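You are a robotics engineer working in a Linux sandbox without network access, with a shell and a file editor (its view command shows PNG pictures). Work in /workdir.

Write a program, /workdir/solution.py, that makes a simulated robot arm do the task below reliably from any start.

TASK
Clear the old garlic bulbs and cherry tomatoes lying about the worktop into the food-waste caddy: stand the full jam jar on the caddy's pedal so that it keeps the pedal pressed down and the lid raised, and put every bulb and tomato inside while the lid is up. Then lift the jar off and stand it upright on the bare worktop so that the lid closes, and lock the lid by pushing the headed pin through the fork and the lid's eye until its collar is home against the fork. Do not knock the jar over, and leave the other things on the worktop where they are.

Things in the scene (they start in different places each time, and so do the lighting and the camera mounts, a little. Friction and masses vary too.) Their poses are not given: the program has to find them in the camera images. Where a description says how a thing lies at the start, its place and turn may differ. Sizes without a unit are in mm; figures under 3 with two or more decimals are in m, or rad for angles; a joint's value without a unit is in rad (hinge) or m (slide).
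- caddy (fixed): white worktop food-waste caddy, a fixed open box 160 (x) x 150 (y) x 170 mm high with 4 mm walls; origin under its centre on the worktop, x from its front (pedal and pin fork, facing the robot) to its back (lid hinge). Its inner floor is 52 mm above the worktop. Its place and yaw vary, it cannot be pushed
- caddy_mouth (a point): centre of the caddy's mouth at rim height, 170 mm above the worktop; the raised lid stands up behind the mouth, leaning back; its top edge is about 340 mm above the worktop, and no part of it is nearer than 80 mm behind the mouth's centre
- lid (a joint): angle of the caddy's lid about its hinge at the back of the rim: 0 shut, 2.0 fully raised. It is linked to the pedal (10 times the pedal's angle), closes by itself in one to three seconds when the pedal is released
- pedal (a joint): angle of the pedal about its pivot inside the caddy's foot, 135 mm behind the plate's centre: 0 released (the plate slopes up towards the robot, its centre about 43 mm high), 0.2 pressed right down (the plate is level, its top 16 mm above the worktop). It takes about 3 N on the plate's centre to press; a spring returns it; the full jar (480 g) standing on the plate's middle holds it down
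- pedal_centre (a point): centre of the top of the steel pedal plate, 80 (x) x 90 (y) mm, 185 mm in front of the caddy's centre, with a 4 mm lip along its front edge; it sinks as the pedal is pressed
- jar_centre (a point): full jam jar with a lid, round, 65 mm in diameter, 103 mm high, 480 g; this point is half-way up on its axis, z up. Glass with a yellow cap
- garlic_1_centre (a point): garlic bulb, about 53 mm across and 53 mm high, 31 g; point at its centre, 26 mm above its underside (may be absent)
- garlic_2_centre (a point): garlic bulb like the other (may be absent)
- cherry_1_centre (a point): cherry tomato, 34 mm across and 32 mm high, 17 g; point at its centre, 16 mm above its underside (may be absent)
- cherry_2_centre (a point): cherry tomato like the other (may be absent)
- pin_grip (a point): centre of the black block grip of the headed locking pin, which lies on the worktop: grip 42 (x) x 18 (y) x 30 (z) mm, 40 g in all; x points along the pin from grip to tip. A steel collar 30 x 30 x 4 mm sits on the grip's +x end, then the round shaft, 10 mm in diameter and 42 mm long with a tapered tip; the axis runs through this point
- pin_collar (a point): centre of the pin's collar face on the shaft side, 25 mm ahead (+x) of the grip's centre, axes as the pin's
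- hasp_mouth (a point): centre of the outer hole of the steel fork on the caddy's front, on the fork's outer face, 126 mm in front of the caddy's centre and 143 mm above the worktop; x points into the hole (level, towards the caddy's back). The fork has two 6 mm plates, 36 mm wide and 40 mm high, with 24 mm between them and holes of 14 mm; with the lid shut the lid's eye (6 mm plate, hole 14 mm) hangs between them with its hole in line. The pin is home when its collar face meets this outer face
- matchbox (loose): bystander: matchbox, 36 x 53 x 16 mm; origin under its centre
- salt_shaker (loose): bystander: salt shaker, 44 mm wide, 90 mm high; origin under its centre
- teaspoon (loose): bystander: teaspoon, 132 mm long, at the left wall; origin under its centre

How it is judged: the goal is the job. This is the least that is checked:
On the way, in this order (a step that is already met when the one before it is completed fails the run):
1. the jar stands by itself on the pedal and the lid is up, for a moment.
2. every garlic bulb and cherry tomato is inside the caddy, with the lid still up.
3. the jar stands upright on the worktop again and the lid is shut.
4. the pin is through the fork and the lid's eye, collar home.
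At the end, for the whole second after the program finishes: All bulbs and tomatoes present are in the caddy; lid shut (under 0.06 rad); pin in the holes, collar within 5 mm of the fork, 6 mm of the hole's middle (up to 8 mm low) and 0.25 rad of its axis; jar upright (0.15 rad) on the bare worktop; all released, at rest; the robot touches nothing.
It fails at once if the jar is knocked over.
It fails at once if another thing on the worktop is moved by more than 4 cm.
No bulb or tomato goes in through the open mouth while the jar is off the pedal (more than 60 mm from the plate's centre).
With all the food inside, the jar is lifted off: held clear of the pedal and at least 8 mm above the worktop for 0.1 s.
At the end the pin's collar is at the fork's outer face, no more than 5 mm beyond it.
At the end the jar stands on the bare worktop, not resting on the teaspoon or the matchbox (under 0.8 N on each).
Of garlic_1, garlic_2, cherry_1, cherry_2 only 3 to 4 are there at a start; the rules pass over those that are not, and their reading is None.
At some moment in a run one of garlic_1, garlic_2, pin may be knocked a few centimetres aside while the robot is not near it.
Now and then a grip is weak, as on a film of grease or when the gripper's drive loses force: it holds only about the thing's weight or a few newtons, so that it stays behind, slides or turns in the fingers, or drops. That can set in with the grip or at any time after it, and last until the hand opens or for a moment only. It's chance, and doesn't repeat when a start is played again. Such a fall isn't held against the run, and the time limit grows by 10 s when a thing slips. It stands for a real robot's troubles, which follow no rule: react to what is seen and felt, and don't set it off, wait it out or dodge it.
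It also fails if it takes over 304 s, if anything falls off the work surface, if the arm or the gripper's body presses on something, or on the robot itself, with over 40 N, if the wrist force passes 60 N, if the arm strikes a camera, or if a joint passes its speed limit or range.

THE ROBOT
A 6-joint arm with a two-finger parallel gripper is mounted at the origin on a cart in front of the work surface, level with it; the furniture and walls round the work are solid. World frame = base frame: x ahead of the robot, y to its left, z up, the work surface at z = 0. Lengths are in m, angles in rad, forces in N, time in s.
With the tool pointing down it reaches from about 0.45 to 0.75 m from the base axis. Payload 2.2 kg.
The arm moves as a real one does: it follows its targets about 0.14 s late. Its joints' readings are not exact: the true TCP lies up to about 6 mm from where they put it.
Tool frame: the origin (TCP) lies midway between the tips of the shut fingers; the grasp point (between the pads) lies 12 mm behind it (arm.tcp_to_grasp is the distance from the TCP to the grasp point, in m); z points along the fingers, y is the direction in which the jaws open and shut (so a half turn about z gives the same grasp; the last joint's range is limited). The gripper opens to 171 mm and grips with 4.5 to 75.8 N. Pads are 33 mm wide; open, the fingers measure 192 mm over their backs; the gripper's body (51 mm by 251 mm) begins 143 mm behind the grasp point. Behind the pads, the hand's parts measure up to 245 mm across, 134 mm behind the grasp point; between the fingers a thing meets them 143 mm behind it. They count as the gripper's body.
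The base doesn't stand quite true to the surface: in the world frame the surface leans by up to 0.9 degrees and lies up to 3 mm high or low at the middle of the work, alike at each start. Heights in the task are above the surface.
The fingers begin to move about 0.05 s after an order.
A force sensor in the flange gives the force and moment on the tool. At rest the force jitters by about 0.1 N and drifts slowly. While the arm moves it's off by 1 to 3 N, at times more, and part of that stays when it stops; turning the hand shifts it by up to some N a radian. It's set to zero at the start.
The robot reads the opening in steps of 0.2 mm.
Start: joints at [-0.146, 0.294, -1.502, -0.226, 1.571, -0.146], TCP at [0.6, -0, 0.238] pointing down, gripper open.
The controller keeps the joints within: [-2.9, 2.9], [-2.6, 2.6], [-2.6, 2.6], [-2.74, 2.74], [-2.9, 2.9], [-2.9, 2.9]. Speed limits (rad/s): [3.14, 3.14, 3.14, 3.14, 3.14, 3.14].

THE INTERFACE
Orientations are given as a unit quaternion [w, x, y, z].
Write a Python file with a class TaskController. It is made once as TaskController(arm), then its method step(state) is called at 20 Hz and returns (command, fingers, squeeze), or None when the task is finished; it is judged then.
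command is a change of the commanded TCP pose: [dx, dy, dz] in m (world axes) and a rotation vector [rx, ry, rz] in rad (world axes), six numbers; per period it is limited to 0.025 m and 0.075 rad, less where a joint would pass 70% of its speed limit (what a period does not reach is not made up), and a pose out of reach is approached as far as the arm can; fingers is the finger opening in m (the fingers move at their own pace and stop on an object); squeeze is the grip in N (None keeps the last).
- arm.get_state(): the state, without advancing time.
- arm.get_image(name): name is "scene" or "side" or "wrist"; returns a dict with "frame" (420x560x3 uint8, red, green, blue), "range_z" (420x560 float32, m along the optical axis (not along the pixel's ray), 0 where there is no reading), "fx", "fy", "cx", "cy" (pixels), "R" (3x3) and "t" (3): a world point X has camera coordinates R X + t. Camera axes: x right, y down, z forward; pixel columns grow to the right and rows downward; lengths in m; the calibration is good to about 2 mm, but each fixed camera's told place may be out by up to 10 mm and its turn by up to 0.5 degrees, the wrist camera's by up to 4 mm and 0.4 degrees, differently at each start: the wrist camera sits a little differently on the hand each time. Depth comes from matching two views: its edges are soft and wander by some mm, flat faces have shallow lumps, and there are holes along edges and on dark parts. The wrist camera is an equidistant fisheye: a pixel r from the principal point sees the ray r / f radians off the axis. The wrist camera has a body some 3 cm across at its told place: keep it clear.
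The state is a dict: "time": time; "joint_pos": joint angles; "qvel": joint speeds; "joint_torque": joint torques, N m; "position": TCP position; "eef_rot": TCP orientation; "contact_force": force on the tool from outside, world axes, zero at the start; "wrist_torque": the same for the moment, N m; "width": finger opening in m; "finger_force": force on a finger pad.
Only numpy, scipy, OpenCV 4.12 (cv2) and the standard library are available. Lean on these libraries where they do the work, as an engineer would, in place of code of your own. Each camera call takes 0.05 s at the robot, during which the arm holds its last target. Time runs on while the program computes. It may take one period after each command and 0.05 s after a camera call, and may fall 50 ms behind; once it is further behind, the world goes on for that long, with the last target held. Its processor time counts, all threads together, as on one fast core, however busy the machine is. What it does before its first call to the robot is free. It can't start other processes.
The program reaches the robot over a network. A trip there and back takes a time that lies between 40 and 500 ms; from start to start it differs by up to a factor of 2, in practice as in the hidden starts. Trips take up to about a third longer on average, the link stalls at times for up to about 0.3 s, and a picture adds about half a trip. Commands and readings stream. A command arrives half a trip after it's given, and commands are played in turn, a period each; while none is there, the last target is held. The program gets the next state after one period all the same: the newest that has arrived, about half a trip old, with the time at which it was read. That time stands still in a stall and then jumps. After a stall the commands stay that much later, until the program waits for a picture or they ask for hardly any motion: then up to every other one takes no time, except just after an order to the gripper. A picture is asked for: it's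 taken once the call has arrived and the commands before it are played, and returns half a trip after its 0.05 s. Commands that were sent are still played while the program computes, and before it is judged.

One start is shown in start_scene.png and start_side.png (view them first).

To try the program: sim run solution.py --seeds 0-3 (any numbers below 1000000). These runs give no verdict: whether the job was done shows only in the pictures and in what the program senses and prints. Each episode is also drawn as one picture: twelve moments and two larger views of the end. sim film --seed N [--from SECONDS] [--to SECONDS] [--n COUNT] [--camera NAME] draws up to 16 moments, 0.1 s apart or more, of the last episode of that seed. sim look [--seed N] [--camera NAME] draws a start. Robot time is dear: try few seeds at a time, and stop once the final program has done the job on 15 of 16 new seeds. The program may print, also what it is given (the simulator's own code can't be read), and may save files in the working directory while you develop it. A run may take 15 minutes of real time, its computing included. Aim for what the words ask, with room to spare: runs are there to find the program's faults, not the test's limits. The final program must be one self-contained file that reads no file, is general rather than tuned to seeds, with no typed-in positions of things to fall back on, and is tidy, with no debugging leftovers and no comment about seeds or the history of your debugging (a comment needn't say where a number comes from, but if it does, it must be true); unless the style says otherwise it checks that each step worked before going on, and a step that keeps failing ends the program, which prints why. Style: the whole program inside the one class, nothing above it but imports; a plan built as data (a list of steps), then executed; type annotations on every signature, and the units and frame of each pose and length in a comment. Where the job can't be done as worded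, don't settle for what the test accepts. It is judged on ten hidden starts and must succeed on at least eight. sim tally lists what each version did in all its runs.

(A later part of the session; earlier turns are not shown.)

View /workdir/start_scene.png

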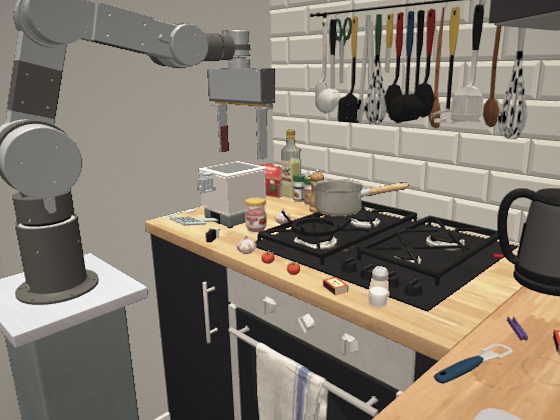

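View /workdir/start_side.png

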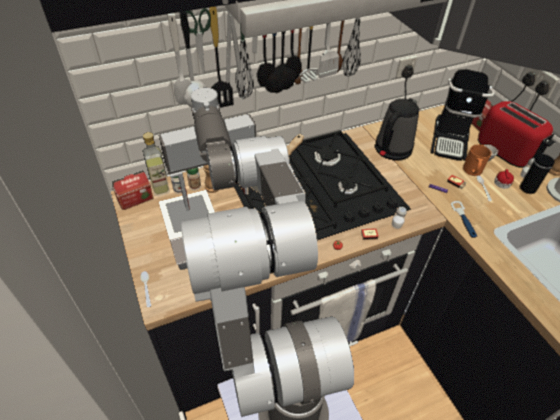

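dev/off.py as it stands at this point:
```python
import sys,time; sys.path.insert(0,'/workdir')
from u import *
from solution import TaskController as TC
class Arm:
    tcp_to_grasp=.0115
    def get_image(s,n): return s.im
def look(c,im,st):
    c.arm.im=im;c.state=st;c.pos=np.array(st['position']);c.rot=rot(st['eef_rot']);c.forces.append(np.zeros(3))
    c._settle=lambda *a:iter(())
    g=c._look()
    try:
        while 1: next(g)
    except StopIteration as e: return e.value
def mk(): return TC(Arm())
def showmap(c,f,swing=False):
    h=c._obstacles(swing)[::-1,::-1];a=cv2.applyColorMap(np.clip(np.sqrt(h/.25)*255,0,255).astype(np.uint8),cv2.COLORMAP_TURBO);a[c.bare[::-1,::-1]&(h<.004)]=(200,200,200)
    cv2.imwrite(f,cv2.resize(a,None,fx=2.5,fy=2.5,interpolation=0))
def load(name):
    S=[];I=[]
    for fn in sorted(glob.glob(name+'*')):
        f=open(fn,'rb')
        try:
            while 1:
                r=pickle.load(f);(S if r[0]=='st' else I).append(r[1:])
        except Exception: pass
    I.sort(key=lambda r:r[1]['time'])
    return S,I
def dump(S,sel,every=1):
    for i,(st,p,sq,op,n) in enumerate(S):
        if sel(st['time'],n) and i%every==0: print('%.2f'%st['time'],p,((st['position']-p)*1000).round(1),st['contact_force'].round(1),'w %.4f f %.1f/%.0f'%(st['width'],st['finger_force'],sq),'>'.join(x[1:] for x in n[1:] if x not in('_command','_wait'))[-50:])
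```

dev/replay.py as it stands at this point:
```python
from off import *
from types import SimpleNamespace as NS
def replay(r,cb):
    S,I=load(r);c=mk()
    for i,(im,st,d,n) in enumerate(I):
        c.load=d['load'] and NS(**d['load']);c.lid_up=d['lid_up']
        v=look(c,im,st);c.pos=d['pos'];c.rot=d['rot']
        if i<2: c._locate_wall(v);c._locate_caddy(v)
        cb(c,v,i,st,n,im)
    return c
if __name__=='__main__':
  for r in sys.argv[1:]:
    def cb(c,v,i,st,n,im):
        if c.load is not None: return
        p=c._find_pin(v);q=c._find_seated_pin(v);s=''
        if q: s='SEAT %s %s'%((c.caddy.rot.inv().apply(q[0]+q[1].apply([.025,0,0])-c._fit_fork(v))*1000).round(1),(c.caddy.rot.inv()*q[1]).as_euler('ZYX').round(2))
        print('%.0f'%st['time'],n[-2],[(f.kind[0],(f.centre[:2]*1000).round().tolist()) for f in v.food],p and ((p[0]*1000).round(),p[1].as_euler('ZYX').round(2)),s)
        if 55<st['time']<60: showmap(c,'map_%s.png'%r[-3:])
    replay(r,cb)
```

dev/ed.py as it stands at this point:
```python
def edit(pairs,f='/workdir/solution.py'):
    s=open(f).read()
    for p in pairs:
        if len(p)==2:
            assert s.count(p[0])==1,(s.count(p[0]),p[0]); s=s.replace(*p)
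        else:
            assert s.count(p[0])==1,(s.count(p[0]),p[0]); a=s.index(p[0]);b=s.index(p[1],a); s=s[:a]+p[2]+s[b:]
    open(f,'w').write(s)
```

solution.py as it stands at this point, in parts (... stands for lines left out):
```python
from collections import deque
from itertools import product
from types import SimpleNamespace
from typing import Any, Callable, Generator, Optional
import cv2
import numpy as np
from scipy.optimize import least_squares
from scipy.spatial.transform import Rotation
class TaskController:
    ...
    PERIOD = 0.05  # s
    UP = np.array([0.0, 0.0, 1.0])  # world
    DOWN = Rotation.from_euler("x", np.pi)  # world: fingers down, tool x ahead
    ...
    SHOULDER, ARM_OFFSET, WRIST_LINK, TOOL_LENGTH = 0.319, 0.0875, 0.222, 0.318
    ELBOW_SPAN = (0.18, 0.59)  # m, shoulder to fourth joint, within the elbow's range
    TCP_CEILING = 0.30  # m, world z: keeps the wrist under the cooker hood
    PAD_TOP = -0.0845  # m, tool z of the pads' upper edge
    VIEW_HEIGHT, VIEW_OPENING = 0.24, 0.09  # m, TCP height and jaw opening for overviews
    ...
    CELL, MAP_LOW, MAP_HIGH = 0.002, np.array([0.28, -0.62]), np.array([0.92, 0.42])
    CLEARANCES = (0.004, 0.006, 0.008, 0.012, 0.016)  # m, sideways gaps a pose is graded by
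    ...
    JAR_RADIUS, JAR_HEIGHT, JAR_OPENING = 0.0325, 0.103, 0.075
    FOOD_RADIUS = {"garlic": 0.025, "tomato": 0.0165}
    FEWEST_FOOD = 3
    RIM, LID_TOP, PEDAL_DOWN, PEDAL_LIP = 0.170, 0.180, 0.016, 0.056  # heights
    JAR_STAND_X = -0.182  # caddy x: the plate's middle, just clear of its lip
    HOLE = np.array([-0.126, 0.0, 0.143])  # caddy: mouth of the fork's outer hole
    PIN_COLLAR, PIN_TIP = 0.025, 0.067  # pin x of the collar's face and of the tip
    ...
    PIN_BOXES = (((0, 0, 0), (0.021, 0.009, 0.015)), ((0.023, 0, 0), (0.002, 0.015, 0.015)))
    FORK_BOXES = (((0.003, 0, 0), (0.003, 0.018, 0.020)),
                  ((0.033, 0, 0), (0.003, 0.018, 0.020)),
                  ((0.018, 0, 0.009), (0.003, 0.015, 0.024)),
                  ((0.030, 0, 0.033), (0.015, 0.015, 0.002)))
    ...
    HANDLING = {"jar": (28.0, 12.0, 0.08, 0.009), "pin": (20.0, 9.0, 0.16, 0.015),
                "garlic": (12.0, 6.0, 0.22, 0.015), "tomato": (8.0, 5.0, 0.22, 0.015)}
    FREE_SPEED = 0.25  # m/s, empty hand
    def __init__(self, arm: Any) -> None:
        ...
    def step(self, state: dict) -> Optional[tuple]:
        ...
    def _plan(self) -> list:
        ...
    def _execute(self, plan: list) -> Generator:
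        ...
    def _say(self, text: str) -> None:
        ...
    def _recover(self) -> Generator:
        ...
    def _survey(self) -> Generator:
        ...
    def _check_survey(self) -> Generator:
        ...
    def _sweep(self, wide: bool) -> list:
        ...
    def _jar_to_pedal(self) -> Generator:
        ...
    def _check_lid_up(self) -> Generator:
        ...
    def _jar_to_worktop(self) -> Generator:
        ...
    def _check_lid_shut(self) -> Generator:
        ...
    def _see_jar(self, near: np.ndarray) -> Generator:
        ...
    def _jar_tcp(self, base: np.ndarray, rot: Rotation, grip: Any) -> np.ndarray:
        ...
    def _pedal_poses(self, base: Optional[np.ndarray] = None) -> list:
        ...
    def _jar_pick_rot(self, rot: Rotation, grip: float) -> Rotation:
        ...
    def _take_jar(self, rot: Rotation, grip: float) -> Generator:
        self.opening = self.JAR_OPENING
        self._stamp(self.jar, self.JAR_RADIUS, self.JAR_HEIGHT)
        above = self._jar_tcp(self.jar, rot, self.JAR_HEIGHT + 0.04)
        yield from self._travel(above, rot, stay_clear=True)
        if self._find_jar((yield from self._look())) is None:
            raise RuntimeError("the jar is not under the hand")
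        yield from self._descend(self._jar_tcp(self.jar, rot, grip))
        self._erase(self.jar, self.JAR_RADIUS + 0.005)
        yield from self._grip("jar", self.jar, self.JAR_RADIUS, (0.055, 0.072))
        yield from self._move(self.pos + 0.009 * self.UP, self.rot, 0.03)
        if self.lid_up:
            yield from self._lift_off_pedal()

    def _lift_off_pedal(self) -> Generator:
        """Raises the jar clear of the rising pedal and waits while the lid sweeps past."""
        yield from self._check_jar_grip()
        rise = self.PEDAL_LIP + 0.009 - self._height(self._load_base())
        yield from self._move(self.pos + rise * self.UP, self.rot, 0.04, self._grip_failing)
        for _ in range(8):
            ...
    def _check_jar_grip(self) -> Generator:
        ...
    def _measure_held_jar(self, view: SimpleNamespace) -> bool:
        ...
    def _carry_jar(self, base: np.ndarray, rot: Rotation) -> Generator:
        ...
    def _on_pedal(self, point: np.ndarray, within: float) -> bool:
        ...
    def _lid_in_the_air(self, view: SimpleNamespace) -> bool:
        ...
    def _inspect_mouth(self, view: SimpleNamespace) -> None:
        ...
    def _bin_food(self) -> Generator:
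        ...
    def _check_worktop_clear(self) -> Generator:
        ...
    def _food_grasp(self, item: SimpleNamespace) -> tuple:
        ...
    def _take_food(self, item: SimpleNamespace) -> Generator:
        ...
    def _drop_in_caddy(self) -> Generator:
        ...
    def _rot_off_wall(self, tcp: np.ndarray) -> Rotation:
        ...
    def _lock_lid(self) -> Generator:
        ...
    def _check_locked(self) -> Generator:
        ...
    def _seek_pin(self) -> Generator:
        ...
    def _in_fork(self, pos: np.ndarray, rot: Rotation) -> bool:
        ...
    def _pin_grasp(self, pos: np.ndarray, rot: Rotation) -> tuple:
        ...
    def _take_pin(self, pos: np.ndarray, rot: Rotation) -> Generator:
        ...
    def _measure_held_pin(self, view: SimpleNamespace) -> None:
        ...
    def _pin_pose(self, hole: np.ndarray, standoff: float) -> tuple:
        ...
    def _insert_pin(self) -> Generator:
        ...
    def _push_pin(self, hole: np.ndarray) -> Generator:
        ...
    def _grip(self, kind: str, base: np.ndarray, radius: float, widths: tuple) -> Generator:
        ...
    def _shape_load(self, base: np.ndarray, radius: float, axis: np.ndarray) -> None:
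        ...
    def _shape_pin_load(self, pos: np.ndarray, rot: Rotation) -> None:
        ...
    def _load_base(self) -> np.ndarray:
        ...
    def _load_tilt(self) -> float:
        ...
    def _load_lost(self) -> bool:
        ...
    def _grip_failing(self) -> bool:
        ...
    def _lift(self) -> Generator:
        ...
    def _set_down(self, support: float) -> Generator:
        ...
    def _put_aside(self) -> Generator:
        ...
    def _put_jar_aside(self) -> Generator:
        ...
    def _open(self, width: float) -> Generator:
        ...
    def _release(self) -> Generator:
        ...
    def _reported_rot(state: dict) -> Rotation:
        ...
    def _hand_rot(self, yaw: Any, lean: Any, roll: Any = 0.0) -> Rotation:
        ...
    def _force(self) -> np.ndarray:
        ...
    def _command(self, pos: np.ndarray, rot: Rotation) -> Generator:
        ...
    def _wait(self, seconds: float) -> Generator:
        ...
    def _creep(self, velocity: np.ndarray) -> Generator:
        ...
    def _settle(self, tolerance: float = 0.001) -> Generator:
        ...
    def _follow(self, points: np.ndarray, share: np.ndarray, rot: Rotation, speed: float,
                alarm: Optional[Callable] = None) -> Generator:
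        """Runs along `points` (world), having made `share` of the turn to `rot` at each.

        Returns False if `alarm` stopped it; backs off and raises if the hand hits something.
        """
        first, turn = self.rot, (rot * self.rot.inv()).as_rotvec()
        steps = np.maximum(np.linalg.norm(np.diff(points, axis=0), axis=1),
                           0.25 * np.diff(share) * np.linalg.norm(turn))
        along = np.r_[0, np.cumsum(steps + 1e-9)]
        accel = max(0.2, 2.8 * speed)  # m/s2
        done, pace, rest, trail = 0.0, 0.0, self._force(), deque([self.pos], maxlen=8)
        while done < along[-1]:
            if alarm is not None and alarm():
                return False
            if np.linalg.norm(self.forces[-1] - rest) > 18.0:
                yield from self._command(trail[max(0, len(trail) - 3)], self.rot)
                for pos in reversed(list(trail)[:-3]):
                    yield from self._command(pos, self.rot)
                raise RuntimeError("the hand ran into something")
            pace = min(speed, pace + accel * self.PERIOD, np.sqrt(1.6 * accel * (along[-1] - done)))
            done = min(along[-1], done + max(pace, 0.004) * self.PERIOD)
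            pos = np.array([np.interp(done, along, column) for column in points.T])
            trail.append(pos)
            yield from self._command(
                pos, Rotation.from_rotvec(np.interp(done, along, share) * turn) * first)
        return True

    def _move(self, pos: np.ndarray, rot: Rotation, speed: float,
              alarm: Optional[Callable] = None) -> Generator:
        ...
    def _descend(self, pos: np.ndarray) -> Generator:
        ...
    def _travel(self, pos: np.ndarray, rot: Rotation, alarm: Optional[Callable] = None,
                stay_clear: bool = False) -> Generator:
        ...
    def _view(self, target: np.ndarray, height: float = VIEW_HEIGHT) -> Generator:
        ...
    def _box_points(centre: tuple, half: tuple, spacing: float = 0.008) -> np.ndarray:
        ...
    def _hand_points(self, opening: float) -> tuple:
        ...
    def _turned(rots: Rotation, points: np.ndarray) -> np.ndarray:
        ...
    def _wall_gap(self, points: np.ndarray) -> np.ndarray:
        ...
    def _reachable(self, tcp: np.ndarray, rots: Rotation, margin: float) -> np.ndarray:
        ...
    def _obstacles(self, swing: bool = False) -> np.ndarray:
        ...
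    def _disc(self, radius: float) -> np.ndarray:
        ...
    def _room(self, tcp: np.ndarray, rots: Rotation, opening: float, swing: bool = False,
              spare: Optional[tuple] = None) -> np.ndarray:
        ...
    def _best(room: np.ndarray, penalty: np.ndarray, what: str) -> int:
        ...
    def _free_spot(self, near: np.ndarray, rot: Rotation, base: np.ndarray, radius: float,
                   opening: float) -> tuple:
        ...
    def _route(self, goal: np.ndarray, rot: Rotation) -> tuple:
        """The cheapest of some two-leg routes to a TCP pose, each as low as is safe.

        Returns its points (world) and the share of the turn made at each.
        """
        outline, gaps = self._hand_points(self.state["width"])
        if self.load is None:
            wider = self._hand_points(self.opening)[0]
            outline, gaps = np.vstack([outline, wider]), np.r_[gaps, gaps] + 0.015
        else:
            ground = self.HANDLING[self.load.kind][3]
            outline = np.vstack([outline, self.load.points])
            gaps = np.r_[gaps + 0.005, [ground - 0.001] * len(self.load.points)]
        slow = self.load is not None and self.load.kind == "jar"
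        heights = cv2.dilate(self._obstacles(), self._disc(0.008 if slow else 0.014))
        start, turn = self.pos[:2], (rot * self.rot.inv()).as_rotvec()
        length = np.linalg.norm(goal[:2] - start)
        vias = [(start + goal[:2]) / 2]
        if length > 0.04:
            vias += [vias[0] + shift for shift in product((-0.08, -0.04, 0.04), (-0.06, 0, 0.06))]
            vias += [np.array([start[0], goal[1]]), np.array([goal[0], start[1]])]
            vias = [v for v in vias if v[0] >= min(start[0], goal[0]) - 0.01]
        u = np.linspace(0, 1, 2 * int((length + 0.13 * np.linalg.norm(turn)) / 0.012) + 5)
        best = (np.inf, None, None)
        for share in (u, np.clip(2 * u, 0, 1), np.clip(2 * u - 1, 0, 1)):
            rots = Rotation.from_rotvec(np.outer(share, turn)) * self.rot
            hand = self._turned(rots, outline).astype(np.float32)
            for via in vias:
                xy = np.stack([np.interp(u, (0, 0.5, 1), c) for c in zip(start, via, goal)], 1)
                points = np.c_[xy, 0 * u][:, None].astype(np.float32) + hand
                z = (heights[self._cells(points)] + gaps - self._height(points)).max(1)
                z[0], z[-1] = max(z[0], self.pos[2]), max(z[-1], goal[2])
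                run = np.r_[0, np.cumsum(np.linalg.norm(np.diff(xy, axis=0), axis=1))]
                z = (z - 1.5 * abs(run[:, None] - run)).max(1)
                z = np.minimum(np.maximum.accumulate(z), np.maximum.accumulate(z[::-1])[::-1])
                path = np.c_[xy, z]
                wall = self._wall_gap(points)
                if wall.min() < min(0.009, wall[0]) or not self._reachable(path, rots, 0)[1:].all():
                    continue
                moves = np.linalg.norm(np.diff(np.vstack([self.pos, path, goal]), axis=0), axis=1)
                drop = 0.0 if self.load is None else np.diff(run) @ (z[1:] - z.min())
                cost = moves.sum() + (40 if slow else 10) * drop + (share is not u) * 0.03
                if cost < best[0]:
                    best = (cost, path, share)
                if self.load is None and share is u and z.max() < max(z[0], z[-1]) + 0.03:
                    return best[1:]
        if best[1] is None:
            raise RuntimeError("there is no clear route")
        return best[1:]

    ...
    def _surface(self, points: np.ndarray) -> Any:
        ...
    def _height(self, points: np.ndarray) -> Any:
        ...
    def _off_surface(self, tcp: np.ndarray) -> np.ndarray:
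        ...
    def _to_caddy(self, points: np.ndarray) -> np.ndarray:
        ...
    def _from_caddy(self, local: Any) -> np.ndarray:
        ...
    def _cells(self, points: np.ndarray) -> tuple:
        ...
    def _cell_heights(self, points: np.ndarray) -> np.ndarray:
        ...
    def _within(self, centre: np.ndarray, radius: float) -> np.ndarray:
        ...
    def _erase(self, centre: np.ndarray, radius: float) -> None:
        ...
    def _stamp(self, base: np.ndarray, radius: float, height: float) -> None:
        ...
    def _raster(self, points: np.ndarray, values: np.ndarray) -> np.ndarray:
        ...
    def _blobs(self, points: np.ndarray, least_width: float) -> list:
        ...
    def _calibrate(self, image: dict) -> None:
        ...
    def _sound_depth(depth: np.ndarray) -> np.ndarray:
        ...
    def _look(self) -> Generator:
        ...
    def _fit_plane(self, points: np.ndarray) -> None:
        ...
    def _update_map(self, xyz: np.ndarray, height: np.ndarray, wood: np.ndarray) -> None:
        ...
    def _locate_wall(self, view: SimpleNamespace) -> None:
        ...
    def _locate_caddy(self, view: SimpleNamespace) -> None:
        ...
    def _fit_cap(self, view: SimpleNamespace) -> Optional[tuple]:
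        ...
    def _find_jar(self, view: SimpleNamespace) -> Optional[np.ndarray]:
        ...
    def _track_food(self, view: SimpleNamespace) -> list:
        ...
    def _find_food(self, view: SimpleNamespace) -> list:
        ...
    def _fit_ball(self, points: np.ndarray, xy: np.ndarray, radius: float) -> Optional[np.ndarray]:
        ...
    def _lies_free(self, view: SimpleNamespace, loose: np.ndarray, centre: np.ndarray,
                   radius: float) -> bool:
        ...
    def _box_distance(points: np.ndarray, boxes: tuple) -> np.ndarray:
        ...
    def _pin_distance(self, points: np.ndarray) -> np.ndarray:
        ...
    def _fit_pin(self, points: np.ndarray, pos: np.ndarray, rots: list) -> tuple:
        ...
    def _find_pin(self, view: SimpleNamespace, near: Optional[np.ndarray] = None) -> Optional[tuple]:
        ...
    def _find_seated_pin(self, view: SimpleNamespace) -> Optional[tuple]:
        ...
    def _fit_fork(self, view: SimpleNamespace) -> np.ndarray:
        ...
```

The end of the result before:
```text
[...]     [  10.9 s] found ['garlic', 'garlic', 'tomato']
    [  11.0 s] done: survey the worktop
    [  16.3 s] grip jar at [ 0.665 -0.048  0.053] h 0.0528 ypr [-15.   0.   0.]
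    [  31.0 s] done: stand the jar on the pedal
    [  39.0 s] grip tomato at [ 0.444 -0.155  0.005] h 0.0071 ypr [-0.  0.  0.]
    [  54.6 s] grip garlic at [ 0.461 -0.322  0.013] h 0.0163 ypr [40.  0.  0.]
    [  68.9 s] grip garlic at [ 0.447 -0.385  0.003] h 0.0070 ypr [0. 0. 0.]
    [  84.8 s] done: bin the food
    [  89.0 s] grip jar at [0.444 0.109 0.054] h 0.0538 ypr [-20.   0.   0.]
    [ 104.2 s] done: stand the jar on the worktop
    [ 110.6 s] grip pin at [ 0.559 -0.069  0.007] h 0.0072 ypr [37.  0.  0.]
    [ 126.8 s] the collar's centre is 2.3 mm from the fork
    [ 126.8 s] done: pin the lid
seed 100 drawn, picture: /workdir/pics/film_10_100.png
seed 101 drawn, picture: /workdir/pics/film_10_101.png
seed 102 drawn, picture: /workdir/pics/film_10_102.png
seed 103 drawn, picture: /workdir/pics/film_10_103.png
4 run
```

```bash
cd /workdir; cat > dev/ends.py <<'E'
import sys,cv2,numpy as np
o=[cv2.imread(f)[675:] for f in sys.argv[1:]]
o=[np.hstack([a[:330,130:600],cv2.resize(a[150:400,680:1050],(488,330))]) for a in o]
if len(o)%2:o.append(o[0]*0)
cv2.imwrite('e.png',np.vstack([np.hstack(o[i:i+2]) for i in range(0,len(o),2)]))
E
python3 dev/ends.py pics/film_10_10?.png
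cat > dev/t5.py <<'E'
from off import *
S,I=load('data/run_1799224593_1845')
q=np.array([np.abs(s[0]['qvel']).max() for s in S]);i=q.argmax();print(S[i][0]['time'],S[i][0]['qvel'],S[i][0]['joint_pos'],S[i][4])
dump(S,lambda t,n:101<t<120,6)
print(min(s[0]['joint_pos'][2] for s in S))
E
python3 dev/t5.py
```

View /workdir/e.png

```text
33.95 [ 0.1996 -0.5159  0.7799  1.9795 -0.504   0.6291] [-0.2797  0.5319 -1.7536 -0.9173  1.6906 -0.4112] ['_execute', '_bin_food', '_take_food', '_view', '_travel', '_follow', '_command']
101.15 [0.4464 0.1193 0.0569] [ 0.4 -0.2  8.9] [0.6 0.4 0.1] w 0.0750 f 0.0/8 jar_to_worktop>take_jar>descend>move>follow
101.45 [0.4464 0.1193 0.0539] [ 0.5 -0.   4.1] [ 1.   0.3 -0. ] w 0.0750 f 0.0/8 jar_to_worktop>take_jar>descend>settle>creep
101.75 [0.4464 0.1193 0.0539] [0.5 0.  0.5] [0.9 0.6 0.9] w 0.0750 f 0.0/28 jar_to_worktop>take_jar>grip
102.05 [0.4464 0.1193 0.0539] [0.4 0.1 0.5] [0.7 0.7 0.5] w 0.0617 f 28.0/28 jar_to_worktop>take_jar>grip
102.35 [0.4464 0.1193 0.0599] [ 0.4  0.1 -5.5] [0.9 0.9 0.1] w 0.0617 f 28.0/28 jar_to_worktop>take_jar>move>follow
102.65 [0.4464 0.1193 0.0629] [-2.1 -0.2 -5.1] [ 0.7 -0.1 -5. ] w 0.0617 f 28.0/28 ar>lift_off_pedal>check_jar_grip>look>settle>creep
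103.22 [0.4464 0.1193 0.0634] [ 0.1 -0.  -0.2] [ 0.6  0.4 -4.8] w 0.0617 f 28.0/28 jar_to_worktop>take_jar>lift_off_pedal>move>follow
103.52 [0.4464 0.1193 0.0739] [ -0.1  -0.1 -10.6] [ 1.   0.2 -5.3] w 0.0617 f 28.0/28 jar_to_worktop>take_jar>lift_off_pedal>move>follow
103.82 [0.4464 0.1193 0.0859] [  0.5   0.  -12. ] [ 0.7 -0.1 -4.8] w 0.0617 f 28.0/28 jar_to_worktop>take_jar>lift_off_pedal>move>follow
104.12 [0.4464 0.1193 0.0979] [  0.2   0.  -12.3] [ 0.7  1.  -4.9] w 0.0617 f 28.0/28 jar_to_worktop>take_jar>lift_off_pedal>move>follow
104.42 [0.4464 0.1193 0.1037] [ -0.3  -0.1 -10.1] [ 1.4  0.7 -3.9] w 0.0617 f 28.0/28 ar>lift_off_pedal>check_jar_grip>look>settle>creep
104.72 [0.4464 0.1193 0.1037] [0.7 0.1 0.5] [ 0.9  1.  -4.1] w 0.0617 f 28.0/28 ar>lift_off_pedal>check_jar_grip>look>settle>creep
106.38 [0.4464 0.1193 0.1037] [0.2 0.  0.3] [ 1.   0.1 -4.9] w 0.0617 f 28.0/28 orktop>take_jar>lift_off_pedal>check_jar_grip>look
107.75 [0.4464 0.1193 0.107 ] [ 0.2  0.  -3. ] [ 0.5  0.3 -5.2] w 0.0617 f 28.0/28 jar_to_worktop>carry_jar>travel>move>follow
108.05 [0.4464 0.1193 0.1274] [ -0.4  -0.1 -20.9] [ 1.1  0.3 -5.8] w 0.0617 f 28.0/28 jar_to_worktop>carry_jar>travel>move>follow
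108.35 [0.4464 0.1193 0.1514] [  0.5   0.  -24.7] [ 1.1  0.3 -4.6] w 0.0617 f 28.0/28 jar_to_worktop>carry_jar>travel>move>follow
108.65 [0.4464 0.1193 0.1658] [  0.4   0.  -15.2] [ 0.4  0.4 -5.1] w 0.0617 f 28.0/28 jar_to_worktop>carry_jar>travel>move>follow
108.95 [0.4482 0.115  0.1661] [-1.3  4.3 -0.4] [ 0.6  0.2 -4.6] w 0.0617 f 28.0/28 jar_to_worktop>carry_jar>travel>follow
109.25 [0.453  0.1032 0.1845] [ -5.1  12.4 -17.7] [ 1.4  0.7 -5.3] w 0.0617 f 28.0/28 jar_to_worktop>carry_jar>travel>follow
109.55 [0.458  0.091  0.1881] [-4.4 13.  -3.9] [ 0.4  0.5 -4.2] w 0.0617 f 28.0/28 jar_to_worktop>carry_jar>travel>follow
109.85 [0.463  0.0788 0.1881] [-5.4 13.   0.3] [ 0.9  0.6 -4.5] w 0.0617 f 28.0/28 jar_to_worktop>carry_jar>travel>follow
110.15 [0.468  0.0665 0.1881] [-5.3 13.   0.2] [ 1.5  0.9 -4.8] w 0.0617 f 28.0/28 jar_to_worktop>carry_jar>travel>follow
110.45 [0.473  0.0543 0.1881] [-5.3 13.1  0.2] [ 1.8  0.9 -4.4] w 0.0617 f 28.0/28 jar_to_worktop>carry_jar>travel>follow
110.75 [0.49   0.0425 0.1901] [-17.   12.6  -1.7] [ 2.  -0.9 -4.4] w 0.0617 f 28.0/28 jar_to_worktop>carry_jar>travel>follow
111.05 [0.5017 0.0353 0.2098] [-12.9   7.9 -20.3] [ 2.2 -0.7 -5.1] w 0.0617 f 28.0/28 jar_to_worktop>carry_jar>travel>follow
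111.35 [0.5147 0.0272 0.2256] [-13.1   8.6 -16. ] [ 1.7 -0.6 -4.5] w 0.0617 f 28.0/28 jar_to_worktop>carry_jar>travel>follow
111.65 [0.5344 0.015  0.2255] [-19.3  12.9   1.3] [ 2.1  0.6 -3.2] w 0.0617 f 28.0/28 jar_to_worktop>carry_jar>travel>follow
111.95 [0.5513 0.0045 0.2189] [-18.1  11.3   6.2] [ 2.4 -0.5 -4.2] w 0.0617 f 28.0/28 jar_to_worktop>carry_jar>travel>follow
112.25 [ 0.5626 -0.0025  0.1989] [-11.6   7.5  21.5] [ 4.1 -0.9 -3.8] w 0.0617 f 28.0/28 jar_to_worktop>carry_jar>travel>follow
112.55 [ 0.574  -0.0096  0.1789] [-11.8   7.5  21.5] [ 3.2 -0.9 -5.3] w 0.0617 f 28.0/28 jar_to_worktop>carry_jar>travel>follow
112.85 [ 0.5808 -0.0138  0.1669] [-8.   4.8 12.9] [ 3.4 -1.4 -5.3] w 0.0617 f 28.0/28 jar_to_worktop>carry_jar>travel>follow
113.15 [ 0.5809 -0.0139  0.1583] [-0.6  0.3  9.2] [ 3.5 -1.6 -4.9] w 0.0617 f 28.0/28 jar_to_worktop>carry_jar>travel>move>follow
113.45 [ 0.5809 -0.0139  0.135 ] [ 1.3 -0.  25.8] [ 3.  -1.5 -4.2] w 0.0617 f 28.0/28 jar_to_worktop>carry_jar>travel>move>follow
113.75 [ 0.5809 -0.0139  0.111 ] [ 0.2  0.  25.6] [ 3.2 -1.4 -3.7] w 0.0617 f 28.0/28 jar_to_worktop>carry_jar>travel>move>follow
114.05 [ 0.5809 -0.0139  0.087 ] [ 0.4 -0.  25.9] [ 3.6 -0.6 -4.2] w 0.0617 f 28.0/28 jar_to_worktop>carry_jar>travel>move>follow
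114.35 [ 0.5809 -0.0139  0.063 ] [ 0.4 -0.  26. ] [ 2.9 -1.3 -5.1] w 0.0617 f 28.0/28 jar_to_worktop>carry_jar>travel>move>follow
114.65 [ 0.5809 -0.0139  0.0469] [ 0.4 -0.  18. ] [ 3.7 -0.9 -5. ] w 0.0617 f 28.0/28 jar_to_worktop>carry_jar>travel>move>follow
114.95 [ 0.5809 -0.0139  0.0461] [0.1 0.  1.8] [ 3.9 -1.1 -4.6] w 0.0617 f 28.0/28 worktop>carry_jar>check_jar_grip>look>settle>creep
115.52 [ 0.5809 -0.0139  0.0434] [ 0.5 -0.   3.4] [ 3.6 -1.  -4.6] w 0.0619 f 11.6/12 jar_to_worktop>set_down>creep
115.82 [ 0.5809 -0.0139  0.0412] [ 0.4 -0.   3. ] [ 2.9 -0.8 -4.4] w 0.0619 f 12.0/12 jar_to_worktop>set_down>creep
116.12 [ 0.5809 -0.0139  0.0397] [ 0.4 -0.   2.1] [ 3.5 -1.  -4.6] w 0.0619 f 12.0/12 jar_to_worktop>set_down>creep
116.42 [ 0.5809 -0.0139  0.0382] [0.3 0.  2. ] [ 3.6 -1.  -4.9] w 0.0619 f 12.0/12 jar_to_worktop>set_down>creep
116.72 [ 0.5809 -0.0139  0.0367] [0.3 0.  2. ] [ 3.6 -1.  -4.6] w 0.0619 f 12.0/12 jar_to_worktop>set_down>creep
117.02 [ 0.5809 -0.0139  0.0352] [ 1.3 -0.3  3.1] [ 2.3 -1.1  1.4] w 0.0619 f 12.0/12 jar_to_worktop>set_down>creep
117.32 [ 0.5809 -0.0139  0.0352] [ 2.6 -0.6  3. ] [ 1.3 -0.8 10. ] w 0.0619 f 12.0/12 jar_to_worktop>set_down
117.62 [ 0.5809 -0.0139  0.0352] [ 1.6 -0.3  1.7] [ 2.3 -1.5  0.1] w 0.0655 f 0.0/12 jar_to_worktop>release>open
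117.92 [ 0.5809 -0.0139  0.0373] [ 0.4 -0.1 -1.7] [ 3.2 -0.9  0.2] w 0.0750 f 0.0/12 jar_to_worktop>release>move>follow
118.22 [ 0.5809 -0.0139  0.0598] [ -1.4   0.2 -24.3] [ 3.4 -1.  -0.6] w 0.0750 f 0.0/12 jar_to_worktop>release>move>follow
118.52 [ 0.5809 -0.0139  0.0898] [  0.2  -0.  -31.3] [ 3.  -1.4 -0.1] w 0.0750 f 0.0/12 jar_to_worktop>release>move>follow
118.82 [ 0.5809 -0.0139  0.1179] [  0.3  -0.1 -29. ] [ 2.9 -1.2 -0.3] w 0.0750 f 0.0/12 jar_to_worktop>release>move>follow
119.12 [ 0.5809 -0.0139  0.1284] [  0.7  -0.1 -10.8] [ 3.9 -1.2  1.1] w 0.0750 f 0.0/12 check_lid_shut>view>travel>move>follow
119.42 [ 0.5809 -0.0139  0.1655] [ -0.9   0.1 -38.1] [ 3.1 -0.9 -1.2] w 0.0838 f 0.0/12 check_lid_shut>view>travel>move>follow
119.72 [ 0.5782 -0.0105  0.1775] [  4.   -3.5 -13.4] [ 3.8 -1.9  0.8] w 0.0899 f 0.0/12 check_lid_shut>view>travel>follow
-2.4796991647043
```

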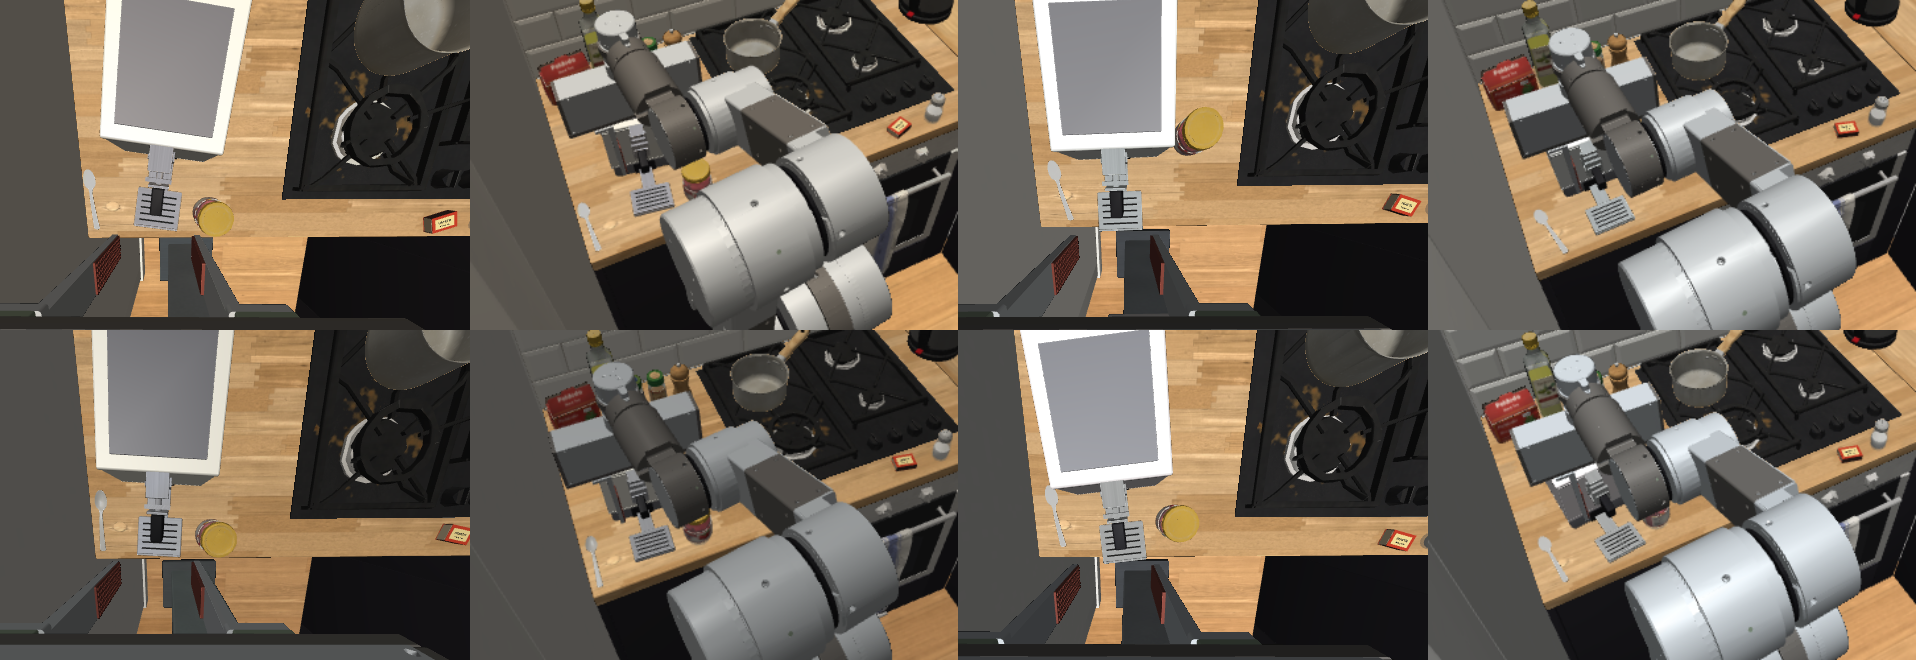

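```bash
cd /workdir; cat > dev/t6.py <<'E'
from replay import *
def cb(c,v,i,st,n,im):
    if n[-2]=='_take_jar' and st['time']>90:
        showmap(c,'a0.png');print(c.jar);c._erase(c.jar,.0375);c.lid_up=False;showmap(c,'a1.png')
        cv2.imwrite('a.png',np.hstack([cv2.resize(cv2.imread(f)[300:700,150:700],None,fx=1.7,fy=1.7,interpolation=0) for f in('a0.png','a1.png')]))
replay('data/run_1799224593_1845',cb)
E
python3 dev/t6.py
cat > dev/by.py <<'E'
from off import *
o=[]
for r in sys.argv[1:]:
    S,I=load(r);row=[]
    k=[x for x in I if x[3][-2]=='_view' and x[1]['position'][1]<-.24]
    for im,st,d,n in (k[0],k[-1]):
        P,m=cloud(im,1);img,h=top([P[m]],[im['frame'][m]],x0=.38,x1=.55,y0=-.7,y1=-.1,res=.0015);row.append(cv2.dilate(img,np.ones((2,2))))
    o.append(np.hstack(row))
cv2.imwrite('b.png',np.vstack(o))
E
python3 dev/by.py data/run_1799224593_184{6,5,8,9}
```

View /workdir/a.png

View /workdir/b.png

```text
[0.4464 0.1193 0.0154]
```

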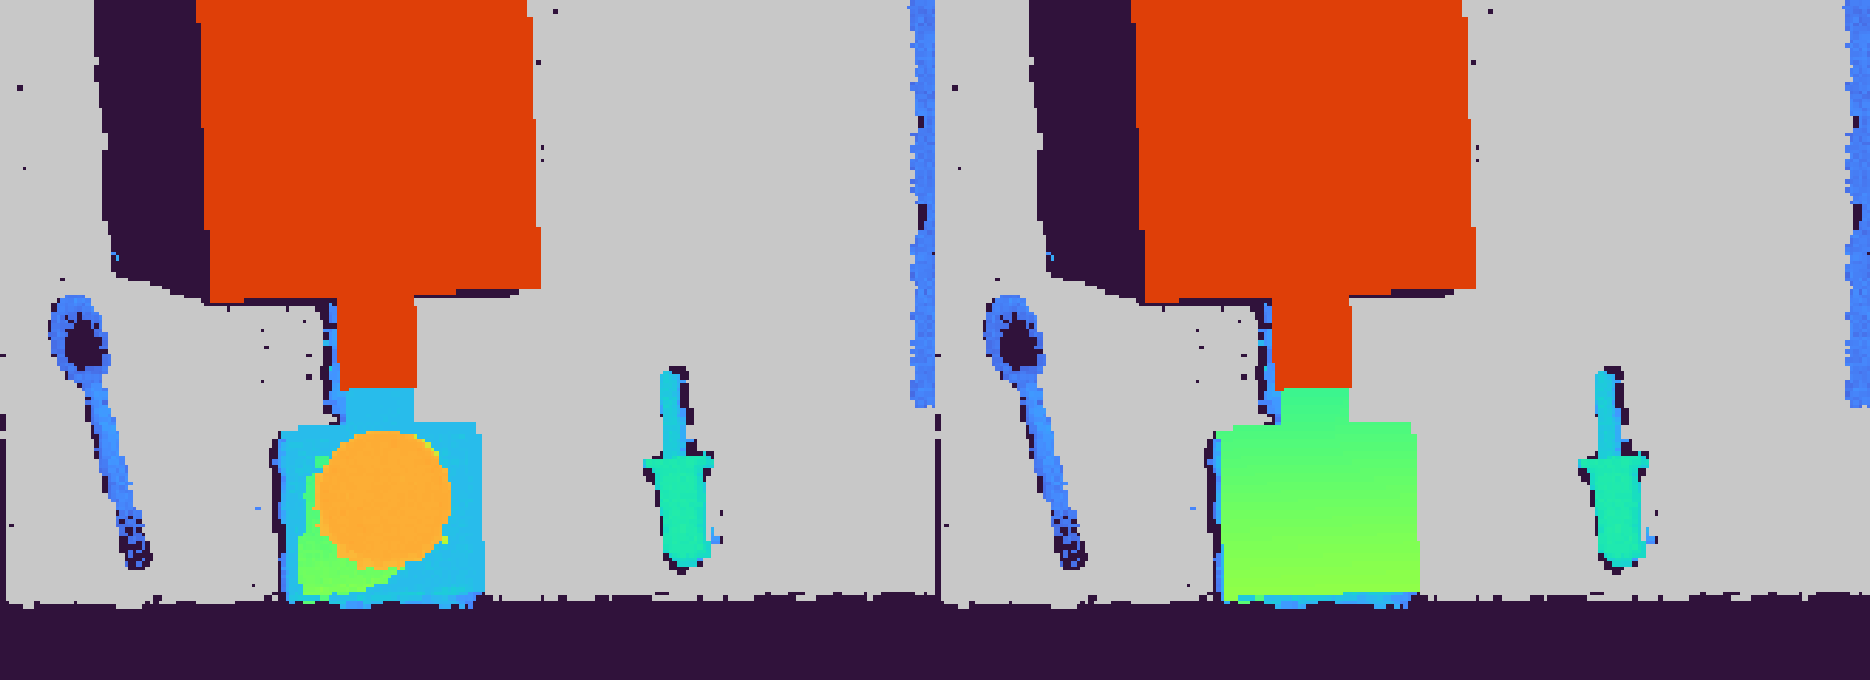

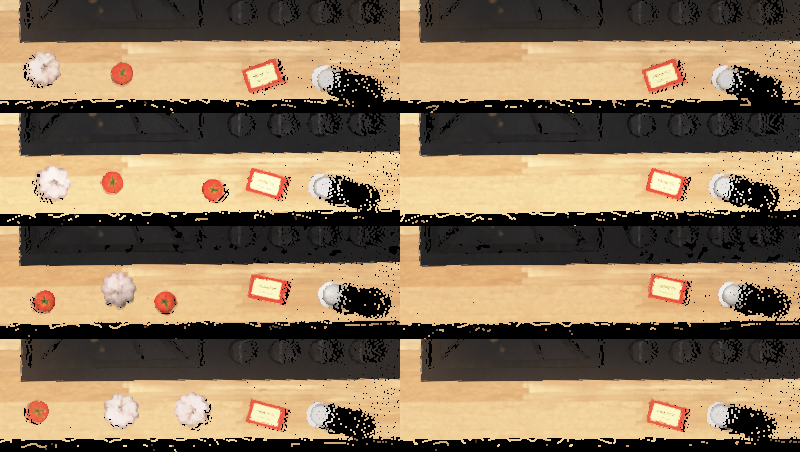

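```bash
cd /workdir/dev; python3 - <<'E'
from ed import edit
edit([
('''                drop = 0.0 if self.load is None else np.diff(run) @ (z[1:] - z.min())
''','''                above = np.r_[z, goal[2]] - min(self.pos[2], goal[2])
                drop = 0.0 if self.load is None else moves @ above
'''),
('''        steps = np.maximum(np.linalg.norm(np.diff(points, axis=0), axis=1),
                           0.25 * np.diff(share) * np.linalg.norm(turn))
''','''        steps = np.hypot(np.linalg.norm(np.diff(points, axis=0), axis=1),
                         (0.05 + 1.1 * speed) * np.diff(share) * np.linalg.norm(turn))
'''),
])
E
cat > inj.py <<'E'

_Log=TaskController
class TaskController(_Log):
    def __init__(s,arm):
        super().__init__(arm); s._faults=list(FAULTS); s._left=0; s._hide=0
    def step(s,st):
        if s._hide>0 and s.load is not None:
            s._hide-=1; st=dict(st); st['finger_force']=s.squeeze
        r=super().step(st)
        if r is None: return r
        if s._left==0 and s._faults and s.load is not None and s._faults[0][0](s):
            _,s._left,grease=s._faults.pop(0); s._hide=(s._left+12)*grease; s._w=st['width']+.002
            s._say('INJECT drop of %s at %s'%(s.load.kind,s._load_base().round(3)))
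        if s._left>0:
            s._left-=1; r=(r[0],max(r[1],s._w),r[2])
        return r
def _in(s,name):
    g=s.script
    while g is not None and hasattr(g,'gi_code'):
        if g.gi_code.co_name==name: return True
        g=g.gi_yieldfrom
    return False
def _h(s): return s._height(s._load_base())
def _d(s): return np.linalg.norm(s._to_caddy(s._load_base())[:2]-[-.182,0])
E
cat > fA.py <<'E'
FAULTS=[(lambda s:s.load.kind=='jar' and _in(s,'_travel'),8,1),
 (lambda s:s.load.kind=='garlic' and _h(s)>.15,5,0),
 (lambda s:s.load.kind=='tomato' and _in(s,'_travel') and s.pos[1]>-.2 and s.pos[0]<.6,5,1),
 (lambda s:s.load.kind=='jar' and _in(s,'_lift_off_pedal') and _h(s)>.06,8,1),
 (lambda s:s.load.kind=='pin' and _in(s,'_push_pin'),5,0)]
E
cat > fB.py <<'E'
FAULTS=[(lambda s:s.load.kind=='garlic' and _in(s,'_travel') and s.pos[0]<.6 and _h(s)>.1,5,1),
 (lambda s:s.load.kind=='tomato' and _h(s)>.17,5,0),
 (lambda s:s.load.kind=='pin' and _h(s)>.09,5,1)]
E
cat > fC.py <<'E'
FAULTS=[(lambda s:s.load.kind=='jar' and _in(s,'_travel') and _d(s)<.06,8,1),
 (lambda s:s.load.kind=='jar' and s.binned and _in(s,'_travel') and _d(s)>.04,8,0)]
E
cat > gi.sh <<'E'
cd /workdir; cat solution.py dev/wrap.py dev/f$1.py dev/inj.py > dev/inj_$1.py; sim run dev/inj_$1.py --seeds $2
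E
bash gi.sh A 101 > /tmp/A.txt 2>&1 ; bash gi.sh B 103 > /tmp/B.txt 2>&1 ;  bash gi.sh C 100 > /tmp/C.txt 2>&1 ; cat /tmp/[ABC].txt
```

```text
seed 101: ran (108.14 s, 1.09 s of it while the program computed)
  peaks (forces smoothed over 0.04 s; joint_speed as a share of its limit): {'wrist_N': 10.11, 'joint_speed': 0.43}
  printed:
    data/run_1799224902_2022.pkl
    caddy [0.624 0.127 0.   ] 0.039 wall [0.012 0.304] shift [0.0017 0.0004 0.0003] cam [ 0.084  0.017 -0.238] jar [ 0.574 -0.069 -0.002] [array([ 0.449, -0.182,  0.016]), array([ 0.7  , -0.063,  0.017]), array([ 0.438, -0.421,  0.008]), array([ 0.45 , -0.268,  0.009])]
    [  11.3 s] found ['garlic', 'garlic', 'tomato', 'tomato']
    [  11.4 s] done: survey the worktop
    [  17.0 s] grip jar at [ 0.576 -0.07   0.052] h 0.0530 ypr [-20.   0.   0.]
    [  18.5 s] INJECT drop of jar at [ 0.575 -0.068  0.008]
    [  19.6 s] stand the jar on the pedal, try 1: the jar slid in the fingers
    [  28.0 s] grip jar at [ 0.576 -0.064  0.052] h 0.0530 ypr [-20.   0.   0.]
    [  41.7 s] done: stand the jar on the pedal
    [  41.7 s] bin the food, try 1: there is no room for the hand at the garlic
    [  51.5 s] grip garlic at [ 0.662 -0.08   0.007] h 0.0071 ypr [-70.   0.   0.]
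    [  54.4 s] INJECT drop of garlic at [ 0.621 -0.024  0.153]
    [  55.4 s] bin the food, try 2: the garlic dropped on the way
    [  61.9 s] grip garlic at [ 0.449 -0.181  0.005] h 0.0071 ypr [0. 0. 0.]
    [  70.2 s] bin the food, try 3: there is no room for the hand at the garlic
    [  75.0 s] grip tomato at [ 0.45  -0.269  0.004] h 0.0070 ypr [-0.  0. -0.]
    [  77.0 s] INJECT drop of tomato at [ 0.462 -0.194  0.022]
    [  77.9 s] bin the food, try 4: the tomato dropped on the way
    [  84.5 s] grip tomato at [ 0.439 -0.421  0.003] h 0.0070 ypr [60.  0.  0.]
    [  98.2 s] grip tomato at [ 0.468 -0.188  0.009] h 0.0114 ypr [-0.  0. -0.]
    [ 106.6 s] bin the food, try 5: there is no room for the hand at the garlic
    [ 106.6 s] bin the food, try 6: there is no room for the hand at the garlic
    [ 106.6 s] bin the food, try 7: there is no room for the hand at the garlic
    [ 106.6 s] bin the food, try 8: there is no room for the hand at the garlic
    [ 106.6 s] bin the food, try 9: there is no room for the hand at the garlic
    [ 106.6 s] STOPPED: could not bin the food: there is no room for the hand at the garlic
seed 101 drawn, picture: /workdir/pics/film_11_101.png
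1 run
seed 103: ran (134.12 s, 1.44 s of it while the program computed)
  peaks (forces smoothed over 0.04 s; joint_speed as a share of its limit): {'wrist_N': 9.89, 'joint_speed': 0.3}
  printed:
    data/run_1799225044_2043.pkl
    caddy [0.622 0.131 0.   ] 0.117 wall [0.007 0.307] shift [ 0.0013 -0.0011 -0.001 ] cam [ 0.084  0.016 -0.239] jar [ 0.662 -0.048 -0.002] [array([ 0.445, -0.386,  0.014]), array([ 0.446, -0.282,  0.015]), array([ 0.443, -0.156,  0.01 ])]
    [  10.6 s] found ['garlic', 'garlic', 'tomato']
    [  10.6 s] done: survey the worktop
    [  16.0 s] grip jar at [ 0.665 -0.049  0.053] h 0.0529 ypr [-15.   0.   0.]
    [  30.9 s] done: stand the jar on the pedal
    [  34.8 s] grip tomato at [ 0.444 -0.155  0.006] h 0.0076 ypr [-0.  0.  0.]
    [  51.8 s] grip garlic at [ 0.461 -0.322  0.008] h 0.0110 ypr [40.  0.  0.]
    [  55.1 s] INJECT drop of garlic at [ 0.526 -0.049  0.108]
    [  56.0 s] bin the food, try 1: the garlic dropped on the way
    [  62.5 s] grip garlic at [ 0.447 -0.385  0.004] h 0.0074 ypr [-0.  0.  0.]
    [  75.3 s] grip garlic at [ 0.52  -0.102  0.011] h 0.0122 ypr [60.  0.  0.]
    [  91.0 s] done: bin the food
    [  95.4 s] grip jar at [0.444 0.109 0.054] h 0.0538 ypr [-20.   0.   0.]
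    [ 109.3 s] done: stand the jar on the worktop
    [ 116.0 s] grip pin at [ 0.565 -0.08   0.007] h 0.0073 ypr [36.  0.  0.]
    [ 132.2 s] the collar's centre is 2.3 mm from the fork
    [ 132.2 s] done: pin the lid
seed 103 drawn, picture: /workdir/pics/film_12_103.png
1 run
seed 100: ran (76.33 s, 1.69 s of it while the program computed)
  peaks (forces smoothed over 0.04 s; joint_speed as a share of its limit): {'wrist_N': 6.6, 'joint_speed': 0.24}
  printed:
    data/run_1799225217_2064.pkl
    caddy [0.654 0.114 0.   ] -0.13 wall [0.005 0.308] shift [ 0.0023  0.0011 -0.0007] cam [ 0.085  0.018 -0.239] jar [ 0.559 -0.024 -0.002] [array([ 0.449, -0.168,  0.015]), array([ 0.443, -0.286,  0.009]), array([ 0.71 , -0.053,  0.011])]
    [  11.5 s] found ['garlic', 'tomato', 'tomato']
    [  11.6 s] done: survey the worktop
    [  17.6 s] grip jar at [ 0.56  -0.024  0.052] h 0.0531 ypr [-30.   0.   0.]
    [  21.8 s] INJECT drop of jar at [0.476 0.079 0.063]
    [  23.0 s] stand the jar on the pedal, try 1: the jar's cap is not between the fingers
    [  35.7 s] stand the jar on the pedal, try 2: no upright jar is to be seen
    [  45.5 s] stand the jar on the pedal, try 3: no upright jar is to be seen
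    [  55.2 s] stand the jar on the pedal, try 4: no upright jar is to be seen
    [  65.1 s] stand the jar on the pedal, try 5: no upright jar is to be seen
    [  74.9 s] stand the jar on the pedal, try 6: no upright jar is to be seen
    [  74.9 s] STOPPED: could not stand the jar on the pedal: no upright jar is to be seen
seed 100 drawn, picture: /workdir/pics/film_13_100.png
1 run
```

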